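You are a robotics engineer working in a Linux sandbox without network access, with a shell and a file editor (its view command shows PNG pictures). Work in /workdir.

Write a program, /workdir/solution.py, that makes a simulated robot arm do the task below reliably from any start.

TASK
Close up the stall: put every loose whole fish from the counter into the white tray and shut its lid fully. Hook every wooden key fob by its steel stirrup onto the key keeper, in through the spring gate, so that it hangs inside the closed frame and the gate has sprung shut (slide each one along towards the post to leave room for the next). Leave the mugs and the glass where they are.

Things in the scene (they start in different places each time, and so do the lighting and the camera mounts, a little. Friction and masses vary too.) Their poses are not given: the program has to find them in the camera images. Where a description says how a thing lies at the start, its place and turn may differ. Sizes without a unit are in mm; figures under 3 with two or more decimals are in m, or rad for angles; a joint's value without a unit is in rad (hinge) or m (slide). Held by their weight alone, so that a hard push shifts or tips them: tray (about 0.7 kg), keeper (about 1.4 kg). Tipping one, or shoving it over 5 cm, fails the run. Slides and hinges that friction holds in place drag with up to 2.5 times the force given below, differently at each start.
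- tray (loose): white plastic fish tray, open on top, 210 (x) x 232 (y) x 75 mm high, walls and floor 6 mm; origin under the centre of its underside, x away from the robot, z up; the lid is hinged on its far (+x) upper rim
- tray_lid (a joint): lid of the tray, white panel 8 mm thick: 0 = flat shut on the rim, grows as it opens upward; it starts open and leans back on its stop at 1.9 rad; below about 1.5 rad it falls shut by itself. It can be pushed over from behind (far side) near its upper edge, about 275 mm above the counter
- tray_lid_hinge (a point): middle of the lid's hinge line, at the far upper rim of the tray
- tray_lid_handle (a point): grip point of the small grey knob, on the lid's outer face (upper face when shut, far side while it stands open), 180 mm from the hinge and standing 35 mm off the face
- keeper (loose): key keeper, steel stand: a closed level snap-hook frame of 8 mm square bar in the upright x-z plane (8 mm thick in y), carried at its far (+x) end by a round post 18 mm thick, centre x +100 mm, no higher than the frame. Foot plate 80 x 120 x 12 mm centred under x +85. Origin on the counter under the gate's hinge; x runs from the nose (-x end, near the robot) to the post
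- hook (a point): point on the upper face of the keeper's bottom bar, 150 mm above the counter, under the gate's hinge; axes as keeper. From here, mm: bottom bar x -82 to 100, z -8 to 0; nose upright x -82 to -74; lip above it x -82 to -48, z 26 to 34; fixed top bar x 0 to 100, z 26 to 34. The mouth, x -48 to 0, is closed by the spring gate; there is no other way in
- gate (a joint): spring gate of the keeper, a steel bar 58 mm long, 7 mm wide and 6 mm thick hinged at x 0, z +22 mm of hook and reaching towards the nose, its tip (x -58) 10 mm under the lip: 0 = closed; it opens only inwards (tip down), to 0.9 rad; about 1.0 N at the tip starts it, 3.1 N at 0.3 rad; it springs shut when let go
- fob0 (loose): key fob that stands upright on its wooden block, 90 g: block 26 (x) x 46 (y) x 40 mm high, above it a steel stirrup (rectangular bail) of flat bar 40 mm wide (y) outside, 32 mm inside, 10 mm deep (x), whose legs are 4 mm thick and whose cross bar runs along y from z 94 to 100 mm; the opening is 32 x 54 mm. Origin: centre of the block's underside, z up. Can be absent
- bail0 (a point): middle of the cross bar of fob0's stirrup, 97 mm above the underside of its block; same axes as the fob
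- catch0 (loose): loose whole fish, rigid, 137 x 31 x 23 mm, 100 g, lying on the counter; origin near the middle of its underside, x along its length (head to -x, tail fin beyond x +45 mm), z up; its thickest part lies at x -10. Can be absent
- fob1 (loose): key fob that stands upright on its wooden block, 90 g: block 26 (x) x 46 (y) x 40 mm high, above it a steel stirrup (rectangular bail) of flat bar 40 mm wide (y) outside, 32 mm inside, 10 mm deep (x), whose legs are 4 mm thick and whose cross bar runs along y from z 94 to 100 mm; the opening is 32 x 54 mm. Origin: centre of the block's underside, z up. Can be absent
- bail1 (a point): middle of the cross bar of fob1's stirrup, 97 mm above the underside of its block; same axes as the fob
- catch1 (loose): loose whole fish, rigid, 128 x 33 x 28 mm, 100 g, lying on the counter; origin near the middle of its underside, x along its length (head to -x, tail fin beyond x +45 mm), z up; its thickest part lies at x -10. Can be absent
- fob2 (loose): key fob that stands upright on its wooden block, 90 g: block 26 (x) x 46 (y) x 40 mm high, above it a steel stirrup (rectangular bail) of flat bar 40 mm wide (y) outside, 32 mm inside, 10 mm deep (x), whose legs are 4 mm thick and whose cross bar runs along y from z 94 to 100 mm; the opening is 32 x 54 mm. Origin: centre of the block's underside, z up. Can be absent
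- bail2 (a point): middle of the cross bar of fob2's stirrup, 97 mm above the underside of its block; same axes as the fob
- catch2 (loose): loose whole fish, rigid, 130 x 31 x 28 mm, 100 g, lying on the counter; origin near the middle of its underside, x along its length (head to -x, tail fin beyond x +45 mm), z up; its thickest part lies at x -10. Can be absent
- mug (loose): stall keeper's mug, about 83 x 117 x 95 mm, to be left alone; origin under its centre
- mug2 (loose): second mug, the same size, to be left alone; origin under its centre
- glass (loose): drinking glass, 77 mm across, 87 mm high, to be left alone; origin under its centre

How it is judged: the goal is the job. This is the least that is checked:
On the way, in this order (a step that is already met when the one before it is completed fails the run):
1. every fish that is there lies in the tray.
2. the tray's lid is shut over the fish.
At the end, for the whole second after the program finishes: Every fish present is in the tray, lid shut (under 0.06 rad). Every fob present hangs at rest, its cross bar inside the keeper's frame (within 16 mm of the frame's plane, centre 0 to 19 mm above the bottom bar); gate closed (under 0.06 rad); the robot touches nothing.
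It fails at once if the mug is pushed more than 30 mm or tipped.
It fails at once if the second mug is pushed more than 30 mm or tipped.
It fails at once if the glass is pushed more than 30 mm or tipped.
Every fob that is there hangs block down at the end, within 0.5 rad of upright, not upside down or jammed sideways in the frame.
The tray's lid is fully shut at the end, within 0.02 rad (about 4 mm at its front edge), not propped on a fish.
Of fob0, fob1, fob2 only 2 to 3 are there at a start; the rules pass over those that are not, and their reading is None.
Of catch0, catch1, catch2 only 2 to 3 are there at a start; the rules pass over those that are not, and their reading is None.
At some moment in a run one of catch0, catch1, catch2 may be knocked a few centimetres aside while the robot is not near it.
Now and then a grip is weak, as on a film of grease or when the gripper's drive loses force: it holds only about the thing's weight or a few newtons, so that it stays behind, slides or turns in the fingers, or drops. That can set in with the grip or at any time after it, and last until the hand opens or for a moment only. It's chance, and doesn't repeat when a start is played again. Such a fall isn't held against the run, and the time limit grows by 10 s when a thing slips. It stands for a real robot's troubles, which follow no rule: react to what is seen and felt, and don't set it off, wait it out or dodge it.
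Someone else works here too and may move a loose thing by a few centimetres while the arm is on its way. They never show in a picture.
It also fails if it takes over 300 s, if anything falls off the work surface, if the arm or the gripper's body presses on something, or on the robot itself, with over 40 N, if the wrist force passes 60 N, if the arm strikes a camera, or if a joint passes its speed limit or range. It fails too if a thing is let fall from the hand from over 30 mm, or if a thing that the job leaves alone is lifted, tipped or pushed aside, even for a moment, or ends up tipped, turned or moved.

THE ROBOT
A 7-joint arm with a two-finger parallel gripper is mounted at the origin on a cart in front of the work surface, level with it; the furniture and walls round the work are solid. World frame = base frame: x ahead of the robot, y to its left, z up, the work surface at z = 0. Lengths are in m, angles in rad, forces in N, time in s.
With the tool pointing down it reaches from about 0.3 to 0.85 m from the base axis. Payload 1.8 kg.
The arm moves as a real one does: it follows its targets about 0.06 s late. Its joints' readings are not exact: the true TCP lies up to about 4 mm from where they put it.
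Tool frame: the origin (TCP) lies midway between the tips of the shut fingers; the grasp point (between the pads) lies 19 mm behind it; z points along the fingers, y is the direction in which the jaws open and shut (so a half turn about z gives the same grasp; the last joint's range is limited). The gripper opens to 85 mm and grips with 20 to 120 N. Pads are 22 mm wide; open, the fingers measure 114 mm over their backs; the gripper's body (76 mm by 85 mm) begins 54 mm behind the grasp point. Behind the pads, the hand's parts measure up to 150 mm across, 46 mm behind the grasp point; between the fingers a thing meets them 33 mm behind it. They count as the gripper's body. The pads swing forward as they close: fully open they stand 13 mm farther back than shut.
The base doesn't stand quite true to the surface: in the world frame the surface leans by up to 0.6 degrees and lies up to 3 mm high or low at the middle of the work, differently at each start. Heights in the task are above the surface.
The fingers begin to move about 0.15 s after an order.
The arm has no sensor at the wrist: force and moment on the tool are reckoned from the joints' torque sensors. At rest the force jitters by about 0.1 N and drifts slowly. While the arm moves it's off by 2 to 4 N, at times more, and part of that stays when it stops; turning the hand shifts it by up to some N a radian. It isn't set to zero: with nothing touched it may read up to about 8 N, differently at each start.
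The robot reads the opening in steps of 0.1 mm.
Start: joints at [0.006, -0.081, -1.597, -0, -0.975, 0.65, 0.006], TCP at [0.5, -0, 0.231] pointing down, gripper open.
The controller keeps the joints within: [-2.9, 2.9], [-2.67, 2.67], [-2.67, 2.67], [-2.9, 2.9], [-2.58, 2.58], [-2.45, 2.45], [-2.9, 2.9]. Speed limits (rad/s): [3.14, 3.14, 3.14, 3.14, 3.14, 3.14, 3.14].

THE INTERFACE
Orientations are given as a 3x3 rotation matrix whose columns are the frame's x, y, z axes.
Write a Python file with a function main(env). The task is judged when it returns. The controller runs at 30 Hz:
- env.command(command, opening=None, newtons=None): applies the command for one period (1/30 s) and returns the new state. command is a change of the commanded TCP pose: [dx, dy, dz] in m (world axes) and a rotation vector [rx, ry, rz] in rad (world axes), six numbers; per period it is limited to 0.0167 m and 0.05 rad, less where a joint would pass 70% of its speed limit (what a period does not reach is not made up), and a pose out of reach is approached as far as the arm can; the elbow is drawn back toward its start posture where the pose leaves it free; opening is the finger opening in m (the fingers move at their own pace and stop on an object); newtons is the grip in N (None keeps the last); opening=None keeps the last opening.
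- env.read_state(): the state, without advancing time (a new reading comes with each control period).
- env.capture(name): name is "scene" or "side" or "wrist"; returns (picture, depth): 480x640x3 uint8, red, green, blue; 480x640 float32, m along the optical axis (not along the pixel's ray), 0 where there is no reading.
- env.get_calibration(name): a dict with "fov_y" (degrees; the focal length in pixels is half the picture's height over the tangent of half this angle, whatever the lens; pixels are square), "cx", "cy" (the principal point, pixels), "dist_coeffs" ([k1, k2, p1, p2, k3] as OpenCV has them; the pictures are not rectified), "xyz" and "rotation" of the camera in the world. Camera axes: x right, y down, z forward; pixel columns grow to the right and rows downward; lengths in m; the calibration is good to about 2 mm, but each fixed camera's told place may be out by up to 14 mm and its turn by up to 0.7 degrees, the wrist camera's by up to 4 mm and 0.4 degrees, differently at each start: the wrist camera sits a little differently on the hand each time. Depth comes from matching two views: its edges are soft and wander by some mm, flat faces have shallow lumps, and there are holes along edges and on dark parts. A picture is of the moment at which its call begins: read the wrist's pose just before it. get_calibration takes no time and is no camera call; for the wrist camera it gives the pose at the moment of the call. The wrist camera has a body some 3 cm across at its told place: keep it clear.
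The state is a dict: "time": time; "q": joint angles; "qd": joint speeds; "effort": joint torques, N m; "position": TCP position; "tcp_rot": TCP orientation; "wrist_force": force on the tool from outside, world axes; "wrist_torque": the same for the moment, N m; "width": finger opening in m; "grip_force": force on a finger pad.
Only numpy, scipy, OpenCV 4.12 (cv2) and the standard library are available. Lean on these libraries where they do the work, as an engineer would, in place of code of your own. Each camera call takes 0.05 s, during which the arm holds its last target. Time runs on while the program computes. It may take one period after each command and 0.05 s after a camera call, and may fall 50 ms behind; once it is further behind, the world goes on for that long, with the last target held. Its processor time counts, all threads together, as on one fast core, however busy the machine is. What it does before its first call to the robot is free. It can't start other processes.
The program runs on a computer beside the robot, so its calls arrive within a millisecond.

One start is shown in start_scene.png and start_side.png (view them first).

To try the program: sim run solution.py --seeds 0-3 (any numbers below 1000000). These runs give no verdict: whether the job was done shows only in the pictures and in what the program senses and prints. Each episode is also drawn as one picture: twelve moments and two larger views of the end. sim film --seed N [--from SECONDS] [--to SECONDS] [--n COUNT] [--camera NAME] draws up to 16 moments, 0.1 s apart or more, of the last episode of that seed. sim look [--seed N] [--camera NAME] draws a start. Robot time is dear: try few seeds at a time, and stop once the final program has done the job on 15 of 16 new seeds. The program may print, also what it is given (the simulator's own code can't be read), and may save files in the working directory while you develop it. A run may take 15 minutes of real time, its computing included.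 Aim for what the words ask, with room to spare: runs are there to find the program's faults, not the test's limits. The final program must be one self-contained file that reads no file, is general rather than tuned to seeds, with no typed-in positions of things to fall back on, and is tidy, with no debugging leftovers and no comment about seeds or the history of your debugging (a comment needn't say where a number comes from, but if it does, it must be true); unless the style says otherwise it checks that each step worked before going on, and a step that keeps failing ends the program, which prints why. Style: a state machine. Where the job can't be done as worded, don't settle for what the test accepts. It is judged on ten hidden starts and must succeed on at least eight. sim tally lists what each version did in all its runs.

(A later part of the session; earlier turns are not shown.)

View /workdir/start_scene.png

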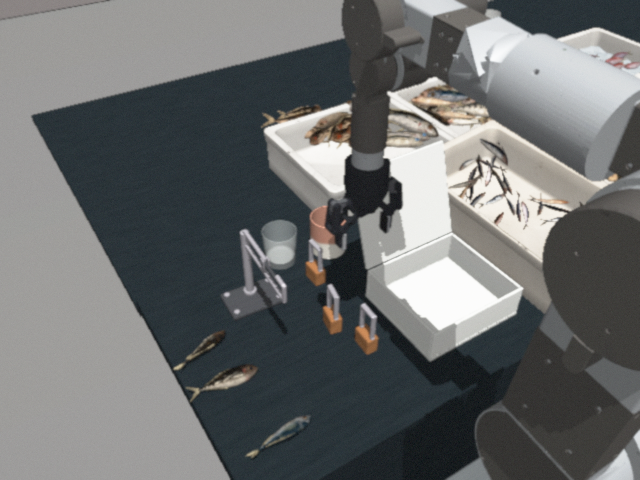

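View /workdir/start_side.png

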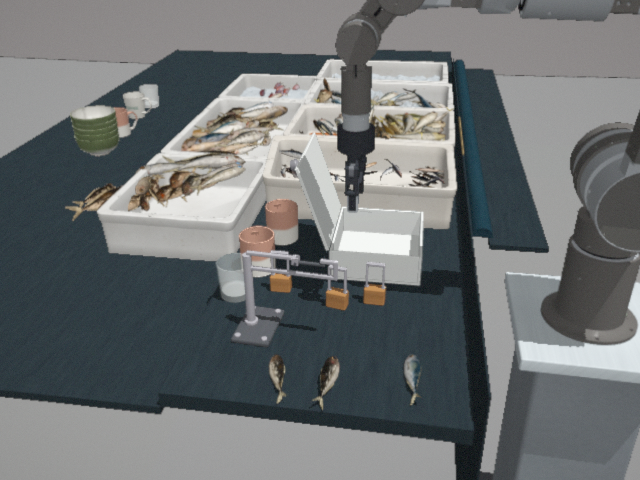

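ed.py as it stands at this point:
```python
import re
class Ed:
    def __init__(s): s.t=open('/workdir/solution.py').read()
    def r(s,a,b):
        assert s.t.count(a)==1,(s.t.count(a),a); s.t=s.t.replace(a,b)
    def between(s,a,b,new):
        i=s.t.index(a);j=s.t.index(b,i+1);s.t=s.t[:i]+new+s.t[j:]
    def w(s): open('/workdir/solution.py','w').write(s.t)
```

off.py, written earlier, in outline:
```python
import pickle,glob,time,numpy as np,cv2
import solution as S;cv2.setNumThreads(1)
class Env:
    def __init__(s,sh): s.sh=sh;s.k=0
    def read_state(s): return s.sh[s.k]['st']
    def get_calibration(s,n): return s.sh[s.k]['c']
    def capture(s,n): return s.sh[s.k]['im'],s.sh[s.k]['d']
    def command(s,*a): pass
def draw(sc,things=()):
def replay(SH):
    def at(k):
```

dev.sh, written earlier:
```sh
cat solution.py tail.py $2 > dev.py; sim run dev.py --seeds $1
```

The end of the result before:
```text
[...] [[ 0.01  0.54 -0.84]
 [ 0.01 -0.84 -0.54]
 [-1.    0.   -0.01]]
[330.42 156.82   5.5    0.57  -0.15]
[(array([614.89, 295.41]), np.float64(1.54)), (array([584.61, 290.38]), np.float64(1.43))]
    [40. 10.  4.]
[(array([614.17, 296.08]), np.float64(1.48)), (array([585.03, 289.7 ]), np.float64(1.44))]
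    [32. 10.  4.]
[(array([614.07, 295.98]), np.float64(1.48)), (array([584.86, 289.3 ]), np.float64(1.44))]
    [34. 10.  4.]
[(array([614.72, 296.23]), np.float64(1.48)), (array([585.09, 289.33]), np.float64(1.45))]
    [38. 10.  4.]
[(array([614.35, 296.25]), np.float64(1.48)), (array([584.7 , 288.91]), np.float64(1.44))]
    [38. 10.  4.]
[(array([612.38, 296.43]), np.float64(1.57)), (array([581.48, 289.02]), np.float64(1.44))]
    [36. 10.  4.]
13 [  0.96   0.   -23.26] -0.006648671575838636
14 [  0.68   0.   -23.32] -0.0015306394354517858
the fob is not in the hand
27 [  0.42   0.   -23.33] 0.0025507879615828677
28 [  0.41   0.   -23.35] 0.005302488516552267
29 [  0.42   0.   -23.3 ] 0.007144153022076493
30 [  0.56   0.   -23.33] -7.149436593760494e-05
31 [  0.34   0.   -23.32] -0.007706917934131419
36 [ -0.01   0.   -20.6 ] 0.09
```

```bash
cd /workdir; python3 - <<'E'
from ed import *
e=Ed()
e.r("blobs += part_fish(heights, blob)","blobs += [part for part in part_fish(heights, blob) if part.sum() < blob.sum()]")
e.w()
E
rm d/r_*; time sh dev.sh 1,3,4,12 drop.py > o2.txt;  grep -v "survey $\|press_gate\|calibrate" o2.txt | cut -c1-170
```

```text
seed 1: ran (133.72 s, 3.4 s of it while the program computed)
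  peaks (forces smoothed over 0.04 s; joint_speed as a share of its limit): {'wrist_N': 8.16, 'joint_speed': 0.56}; upsets: ['catch1 knocked at 44.2 s']
  printed:
    tag 36738
    6.1 #6 choose 
    6.1 #6 shut_lid 
    16.1 #11 choose [458.9   94.43  95.98] Posture.STANDING
    17.4 #12 pick_fob [456.74  94.6   95.53   1.47   0.  ] 38.9 [  1.27   0.   -23.66]
    DROP 28.0 [426.36 184.55 169.34   0.03   0.  ]
    23 s, BRING_FOB: the grip has gone weak
    28.5 #16 recover 
    36.0 #20 choose [615.15  63.21  95.89] Posture.STANDING
    36.1 #20 pick_fob [614.2   60.23  95.07   1.32   0.  ] 38.9 [  1.08   0.   -23.59]
    41.4 #22 bring_fob [-37.96   0.01  43.21] [  1.17   0.   -23.66] -0.0 [522.77 187.81 149.98] 0.018
    50.4 #26 latch [-67.31  -0.06  13.18] [  1.08   0.   -23.69] 0.001 [522.77 187.81 149.98] 0.018
    52.0 #27 hang_fob [66.06  3.14] [524.24 185.6  149.33]
    58.2 #28 choose [526.06  36.39  11.33] Posture.LYING
    58.2 #28 stand_fob 
    78.3 #33 choose [343.49 145.83  14.12] Posture.LYING
    78.3 #33 stand_fob 
    103.9 #38 choose [366.95  95.79  96.03] Posture.STANDING
    103.9 #38 pick_fob [366.65  99.79  96.09  -1.16   0.  ] 38.8 [  0.19   0.   -23.07]
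    109.0 #40 bring_fob [-38.07   0.37  43.2 ] [  0.     0.   -21.02] 0.006 [522.97 187.83 149.99] 0.017
    116.1 #44 latch [-67.01  -0.05  13.18] [  0.18   0.   -20.97] 0.005 [522.97 187.83 149.99] 0.017
    117.7 #45 hang_fob [34.74  3.28 66.63  3.27] [523.76 185.21 149.28]
    123.6 #46 choose [366.65  99.79  97.09] Posture.STANDING
    130.0 #50 choose [366.65  99.79  97.09] Posture.STANDING
    130.0 #50 inspect [34.3   3.05 67.33  3.14] [523.69 185.36 149.37]
    Done: 0 fish under the shut lid, 2 fobs on the keeper.
    dips [109.7]
    real 347 captures 51 57
seed 3: ran (136.37 s, 3.29 s of it while the program computed)
  peaks (forces smoothed over 0.04 s; joint_speed as a share of its limit): {'wrist_N': 5.85, 'joint_speed': 0.55}; upsets: ['catch0 was moved 25 mm at 20.0 s', 'catch2 k
  printed:
    tag 33440
    6.2 #6 choose 
    6.2 #6 shut_lid 
    16.7 #11 choose [479.8   93.92  95.62] Posture.STANDING
    18 s, PICK_FOB: the fob has shifted in the fingers
    23.3 #14 recover 
    33.6 #18 choose [479.67  45.76  95.4 ] Posture.STANDING
    33.6 #18 pick_fob [479.14  43.68  95.1    1.47   0.  ] 38.9 [  1.01   0.   -23.26]
    DROP 42.5 [412.29 161.49 169.59   0.08  -0.  ]
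    39 s, BRING_FOB: the fob is not in the hand
    43.0 #22 recover 
    50.6 #26 choose [594.95  49.03  95.97] Posture.STANDING
    50.6 #26 pick_fob [594.18  46.57  94.87   1.63   0.  ] 38.8 [  0.43   0.   -23.37]
    56.3 #28 bring_fob [-37.85  -0.4   43.22] [  0.16   0.   -18.57] -0.009 [532.46 171.48 149.31] 0.082
    DROP 65.0 [483.53 167.45 147.46   0.08  -0.01]
    64 s, LATCH: the grip has gone weak
    65.5 #32 recover 
    73.7 #36 choose 
    73.7 #36 regrip_fob [-32.22   0.07   3.43] [  0.35   0.   -20.27] -0.001 [536.59 169.8  148.8 ] 0.081
    77.1 #37 hang_fob [67.55  3.21] [536.52 169.51 148.86]
    82.9 #38 choose [376.96 282.8   23.17] Posture.LYING
    82.9 #38 stand_fob 
    106.7 #43 choose [352.53 224.01  94.92] Posture.STANDING
    106.7 #43 pick_fob [356.26 227.96  95.17  -0.1    0.  ] 38.9 [  0.35   0.   -23.35]
    112.6 #46 bring_fob [-37.95   0.05  43.2 ] [  0.48   0.   -23.38] 0.003 [536.09 171.63 149.27] 0.082
    118.9 #50 latch [-67.08  -0.05  13.17] [  0.47   0.   -23.3 ] -0.001 [536.09 171.63 149.27] 0.082
    120.6 #51 hang_fob [35.36  3.42 67.55  3.4 ] [536.66 169.63 148.77]
    126.2 #52 choose [356.26 227.96  96.17] Posture.STANDING
    132.6 #56 choose [356.26 227.96  96.17] Posture.STANDING
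    132.6 #56 inspect [35.76  3.24 68.38  3.52] [536.1  169.68 148.79]
    Done: 0 fish under the shut lid, 2 fobs on the keeper.
    dips [22.8  57.62]
    real 358 captures 57 55
seed 4: ran (169.3 s, 6.17 s of it while the program computed)
  peaks (forces smoothed over 0.04 s; joint_speed as a share of its limit): {'wrist_N': 15.84, 'joint_speed': 0.54}
  printed:
    tag 35410
    5.9 #6 choose 
    5.9 #6 shut_lid 
    16.0 #11 choose [662.79  81.77  95.47] Posture.STANDING
    17.2 #12 pick_fob [663.64  82.57  96.17  -1.63   0.  ] 38.9 [ -0.36   0.   -24.05]
    DROP 28.7 [390.9  176.77 173.28  -0.1    0.  ]
    23 s, BRING_FOB: the load slipped out of the fingers
    29.3 #16 recover 
    36.7 #20 choose [270.69 231.21  12.78] Posture.LYING
    37 s, STAND_FOB: there is no room for the hand round the thing
    38.3 #21 nudge 
    53.2 #25 choose [248.91 178.28  13.28] Posture.LYING
    53 s, STAND_FOB: the hand met something with 11 N
    60.3 #26 recover 
    72.1 #30 choose [426.06  76.04  97.01] Posture.STANDING
    72.1 #30 pick_fob [425.53  77.54  96.88  -1.58   0.  ] 38.9 [ -0.13   0.   -23.67]
    DROP 80.1 [282.17 178.61 191.88  -0.21  -0.  ]
    78 s, BRING_FOB: the grip has gone weak
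    80.6 #32 recover 
    88.4 #36 choose [275.62 193.8   97.08] Posture.STANDING
    88.4 #36 pick_fob [278.97 198.16  97.53  -0.13   0.  ] 38.9 [  0.07   0.   -23.53]
    92.8 #38 bring_fob [-38.06   0.05  43.2 ] [  0.02   0.   -23.51] 0.006 [428.03 174.49 151.85] -0.101
    98.7 #42 latch [-66.95  -0.13  13.1 ] [  0.22   0.   -23.45] 0.003 [428.03 174.49 151.85] -0.101
    100.3 #43 hang_fob [66.72  3.36] [428.73 170.07 150.61]
    106.3 #44 choose [518.01  58.31  97.36] Posture.STANDING
    106.3 #44 pick_fob [518.32  57.6   96.67  -1.66   0.  ] 38.9 [  0.14   0.   -23.77]
    111.9 #46 bring_fob [-38.    -0.03  43.21] [  0.09   0.   -23.82] 0.003 [428.71 173.88 151.82] -0.104
    120.5 #50 latch [-67.1   -0.02  13.15] [  0.26   0.   -23.84] 0.005 [428.71 173.88 151.82] -0.104
    122.2 #51 hang_fob [33.39  3.25 66.84  3.06] [428.24 170.25 150.64]
    127.5 #52 choose [285.73 112.06  15.17] Posture.LYING
    127.5 #52 stand_fob 
    148.1 #57 choose [396.96 278.32  12.41] Posture.LYING
    148 s, STAND_FOB: there is no room for the hand round the thing
    149 s, NUDGE: there is no way to push the thing clear
    149.7 #58 recover 
    157.2 #62 choose [396.7  280.02  12.67] Posture.LYING
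    157 s, STAND_FOB: there is no room for the hand round the thing
    159 s, NUDGE: there is no way to push the thing clear
    159.0 #63 recover 
    166.4 #67 choose [396.68 277.45  12.24] Posture.LYING
    166 s, STAND_FOB: there is no room for the hand round the thing
    Stopped: STAND_FOB keeps failing: there is no room for the hand round the thing.
    dips [22.96 78.22]
    real 419 captures 68 78
seed 12: ran (163.46 s, 6.69 s of it while the program computed)
  peaks (forces smoothed over 0.04 s; joint_speed as a share of its limit): {'wrist_N': 5.2, 'joint_speed': 0.62}; upsets: ['catch0 knocked at 16.7 s']
  printed:
    tag 35771
    6.2 #6 choose [402.24 279.61   0.  ] 22.268448
    6.3 #6 pick_fish [407.41 283.8   49.    -1.31   0.  ] 26.6 None
    12.4 #8 stow_fish 1.09
    21.1 #10 choose [520.18 289.31   0.  ] 24.32366
    21.1 #10 pick_fish [403.78 278.38  65.3    1.45   0.  ] 33.6 None
    39.6 #15 choose [399.14 234.45   0.  ] 23.589582
    39.7 #15 pick_fish [404.86 249.72  49.6    1.61   0.25] 26.4 None
    47.2 #18 stow_fish 2.18
    56.4 #20 choose [613.84 291.63   0.  ] 22.614754
    56.5 #20 pick_fish [617.1  288.01  49.     1.46   0.  ] 25.3 None
    62.6 #22 stow_fish 3.12
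    72.4 #24 choose [617.1  288.01   0.  ] 23.000751
    78.2 #27 choose [617.1  288.01   0.  ] 23.000751
    78.3 #27 shut_lid 
    89.0 #32 choose [527.08  67.92  95.59] Posture.STANDING
    90.3 #33 pick_fob [525.46  68.84  94.95  -1.62   0.  ] 38.9 [  0.46   0.   -23.35]
    95.9 #35 bring_fob [-37.96   0.05  43.21] [  0.57   0.   -23.4 ] 0.006 [537.26 195.75 149.26] -0.083
    104.3 #39 latch [-67.2   -0.03  13.13] [  0.52   0.   -23.35] 0.006 [537.26 195.75 149.26] -0.083
    105.9 #40 hang_fob [67.33  3.19] [537.82 193.84 148.85]
    112.3 #41 choose [611.49  57.56  95.87] Posture.STANDING
    112.3 #41 pick_fob [610.84  56.89  94.77  -1.23   0.  ] 38.9 [  0.81   0.   -23.42]
    117.5 #43 bring_fob [-37.97   0.03  43.21] [  0.82   0.   -23.47] 0.003 [536.87 195.94 149.21] -0.081
    126.0 #47 latch [-67.13  -0.01  13.19] [  0.84   0.   -23.46] 0.006 [536.87 195.94 149.21] -0.081
    127.7 #48 hang_fob [33.76  3.35 68.    3.27] [537.34 194.14 148.74]
    133.6 #49 choose [444.46  53.18  95.89] Posture.STANDING
    133.7 #49 pick_fob [443.54  53.49  95.2   -1.34   0.  ] 38.9 [  0.35   0.   -23.38]
    139.0 #51 bring_fob [-37.95   0.06  43.21] [  0.24   0.   -23.36] 0.004 [537.03 195.86 149.26] -0.082
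    146.5 #55 latch [-67.25  -0.03  13.11] [  0.08   0.   -23.33] 0.005 [537.03 195.86 149.26] -0.082
    148.2 #56 hang_fob [-0.56  3.37 32.73  3.64 66.88  3.3 ] [538.27 193.79 148.73]
    153.3 #57 choose [443.54  53.49  96.2 ] Posture.STANDING
    159.7 #61 choose [443.54  53.49  96.2 ] Posture.STANDING
    159.7 #61 inspect [ 0.09  3.21 33.05  3.34 67.44  3.28] [537.53 193.99 148.83]
    Done: 3 fish under the shut lid, 3 fobs on the keeper.
    dips []
    real 466 captures 62 61
seed 1 drawn, picture: /workdir/pics/film_34_1.png
seed 3 drawn, picture: /workdir/pics/film_34_3.png
seed 4 drawn, picture: /workdir/pics/film_34_4.png
seed 12 drawn, picture: /workdir/pics/film_34_12.png
4 run

real	8m13.183s
user	0m0.045s
sys	0m0.015s
```

```bash
cd /workdir; python3 -c "
from off import *
C=load(35410)
for k in range(19,31): print(k,round(C[k]['st']['time'],1),C[k]['state'],C[k]['keeper'][1])
L=np.load('d/l_35410.npy')
for r in L[(L[:,0]>54)&(L[:,0]<67)][::12]: print(r[0].round(1),r[1:4]*1e3,r[4:7],r[7]*1e3,r[9:])
"; sim film --seed 4 --from 55 --to 66 --n 16 --camera scene
```

```text
19 36.6 survey [425.32 172.04 148.79]
20 38.0 stand_fob [428.04 170.68 150.66]
21 48.6 survey [428.04 170.68 150.66]
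22 50.0 survey [428.04 170.68 150.66]
23 51.6 survey [428.04 170.68 150.66]
24 53.2 survey [426.52 171.47 148.73]
25 54.6 stand_fob [427.66 171.02 150.71]
26 67.6 survey [427.66 171.02 150.71]
27 69.0 survey [427.66 171.02 150.71]
28 70.4 survey [427.66 171.02 150.71]
29 72.0 survey [426.08 169.6  148.91]
30 74.8 pick_fob [428.15 170.63 150.68]
54.0 [318.73 176.09 238.89] [-2.3  -0.26 -1.11] 84.976 [ 0.51 -0.48 -1.89 -0.   -1.15  0.59  0.14]
54.4 [250.95 179.66 220.18] [-1.38 -2.21 -0.93] 84.976 [ 0.63 -0.66 -2.03 -0.   -1.23  0.54  0.01]
55.1 [251.14 179.31 218.04] [-2.32  0.19 -1.72] 70.51199999999999 [ 0.63 -0.66 -2.04 -0.   -1.24  0.52  0.04]
55.5 [264.26 173.59 218.28] [-5.36 -0.5  -0.72] 65.99199999999999 [ 0.64 -0.76 -2.09 -0.03 -1.24  0.46  0.34]
55.9 [281.74 164.5  217.9 ] [-5.81  2.52 -2.33] 65.99199999999999 [ 0.79 -0.82 -2.16 -0.18 -1.25  0.41  0.85]
56.3 [294.79 159.33 217.99] [-4.91  1.2  -1.36] 65.99199999999999 [ 0.94 -0.79 -2.17 -0.32 -1.24  0.43  1.26]
56.7 [298.05 158.13 195.46] [-3.69 -1.   -0.57] 65.99199999999999 [ 0.96 -0.77 -2.21 -0.34 -1.22  0.4   1.32]
57.1 [296.12 157.79 110.98] [-6.79  1.95  0.68] 65.99199999999999 [ 0.96 -0.74 -2.37 -0.34 -1.15  0.29  1.38]
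57.5 [302.09 159.22  81.49] [-4.67  1.71 -0.68] 65.99199999999999 [ 0.95 -0.7  -2.41 -0.35 -1.11  0.25  1.4 ]
57.9 [310.69 150.45  45.13] [-3.59  1.14 -0.47] 65.99199999999999 [ 0.9  -0.62 -2.45 -0.35 -1.05  0.2   1.39]
58.3 [318.88 148.6   23.91] [-3.29  0.85 -2.14] 65.99199999999999 [ 0.87 -0.57 -2.47 -0.36 -1.    0.17  1.39]
58.7 [323.58 146.93  10.64] [-5.19  2.72 -1.04] 65.99199999999999 [ 0.86 -0.53 -2.47 -0.37 -0.97  0.15  1.4 ]
59.1 [324.07 147.5   10.93] [-6.26  2.26 -1.  ] 44.974 [ 0.86 -0.53 -2.47 -0.37 -0.97  0.14  1.4 ]
59.5 [317.86 149.23  32.29] [-0.13  0.46 -5.08] 44.974 [ 0.88 -0.58 -2.45 -0.36 -1.03  0.16  1.4 ]
60.0 [317.78 154.12  52.98] [ 2.22  3.35 -3.35] 44.974 [ 0.89 -0.63 -2.43 -0.36 -1.07  0.17  1.38]
60.4 [317.47 152.51  51.43] [ 9.55 -1.36 -3.28] 44.974 [ 0.89 -0.63 -2.44 -0.36 -1.08  0.16  1.38]
61.0 [317.55 151.1   61.04] [ 7.76 -0.24 -7.32] 44.861 [ 0.89 -0.64 -2.42 -0.36 -1.09  0.17  1.37]
61.4 [313.4  148.9  127.39] [-5.24  1.55 -4.06] 44.974 [ 0.89 -0.71 -2.32 -0.34 -1.19  0.25  1.31]
61.8 [317.43 132.41 139.24] [-4.04  2.32 -4.95] 44.974 [ 0.84 -0.75 -2.31 -0.33 -1.22  0.25  1.24]
62.2 [325.01 101.81 138.43] [-6.59  1.45 -2.14] 44.974 [ 0.74 -0.8  -2.34 -0.32 -1.24  0.22  1.14]
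62.6 [356.66  82.42 133.8 ] [-6.56  0.55 -3.6 ] 44.974 [ 0.6  -0.72 -2.31 -0.3  -1.18  0.2   1.02]
63.0 [360.1   85.67  97.04] [-4.69  0.12 -2.17] 44.974 [ 0.59 -0.69 -2.37 -0.3  -1.12  0.16  1.05]
63.4 [359.51  83.27  36.48] [-4.52  0.44 -1.73] 44.974 [ 0.59 -0.6  -2.45 -0.32 -1.03  0.1   1.1 ]
63.8 [360.65  84.18  21.46] [-4.17  1.23 -1.84] 44.974 [ 0.59 -0.57 -2.47 -0.33 -1.    0.08  1.12]
64.2 [360.37  84.1   11.3 ] [-4.33 -0.92 -2.63] 44.974 [ 0.6  -0.55 -2.48 -0.34 -0.98  0.07  1.13]
64.6 [360.5   84.15  11.4 ] [-2.8   0.56 -0.9 ] 62.940999999999995 [ 0.6  -0.55 -2.48 -0.34 -0.98  0.07  1.13]
65.0 [350.18  87.42  41.81] [-3.43  0.14 -3.34] 62.940999999999995 [ 0.63 -0.64 -2.47 -0.33 -1.06  0.1   1.13]
65.4 [340.09  91.25  68.93] [-6.06  1.72 -5.18] 64.41 [ 0.66 -0.71 -2.44 -0.32 -1.12  0.13  1.13]
65.8 [342.    92.45 157.75] [-3.94  0.09 -2.44] 84.976 [ 0.66 -0.77 -2.28 -0.31 -1.23  0.23  1.06]
66.2 [342.6   93.71 281.85] [-3.52  0.69 -2.66] 84.976 [ 0.67 -0.77 -2.02 -0.3  -1.3   0.4   0.99]
66.6 [341.39  93.47 325.24] [-6.67  1.77 -3.17] 84.976 [ 0.66 -0.73 -1.91 -0.3  -1.31  0.48  0.95]
67.0 [387.88 144.12 348.57] [-4.53 -0.53 -3.53] 84.976 [ 0.51 -0.45 -1.66 -0.14 -1.2   0.59  0.68]
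picture: /workdir/pics/part_3_4.png
```

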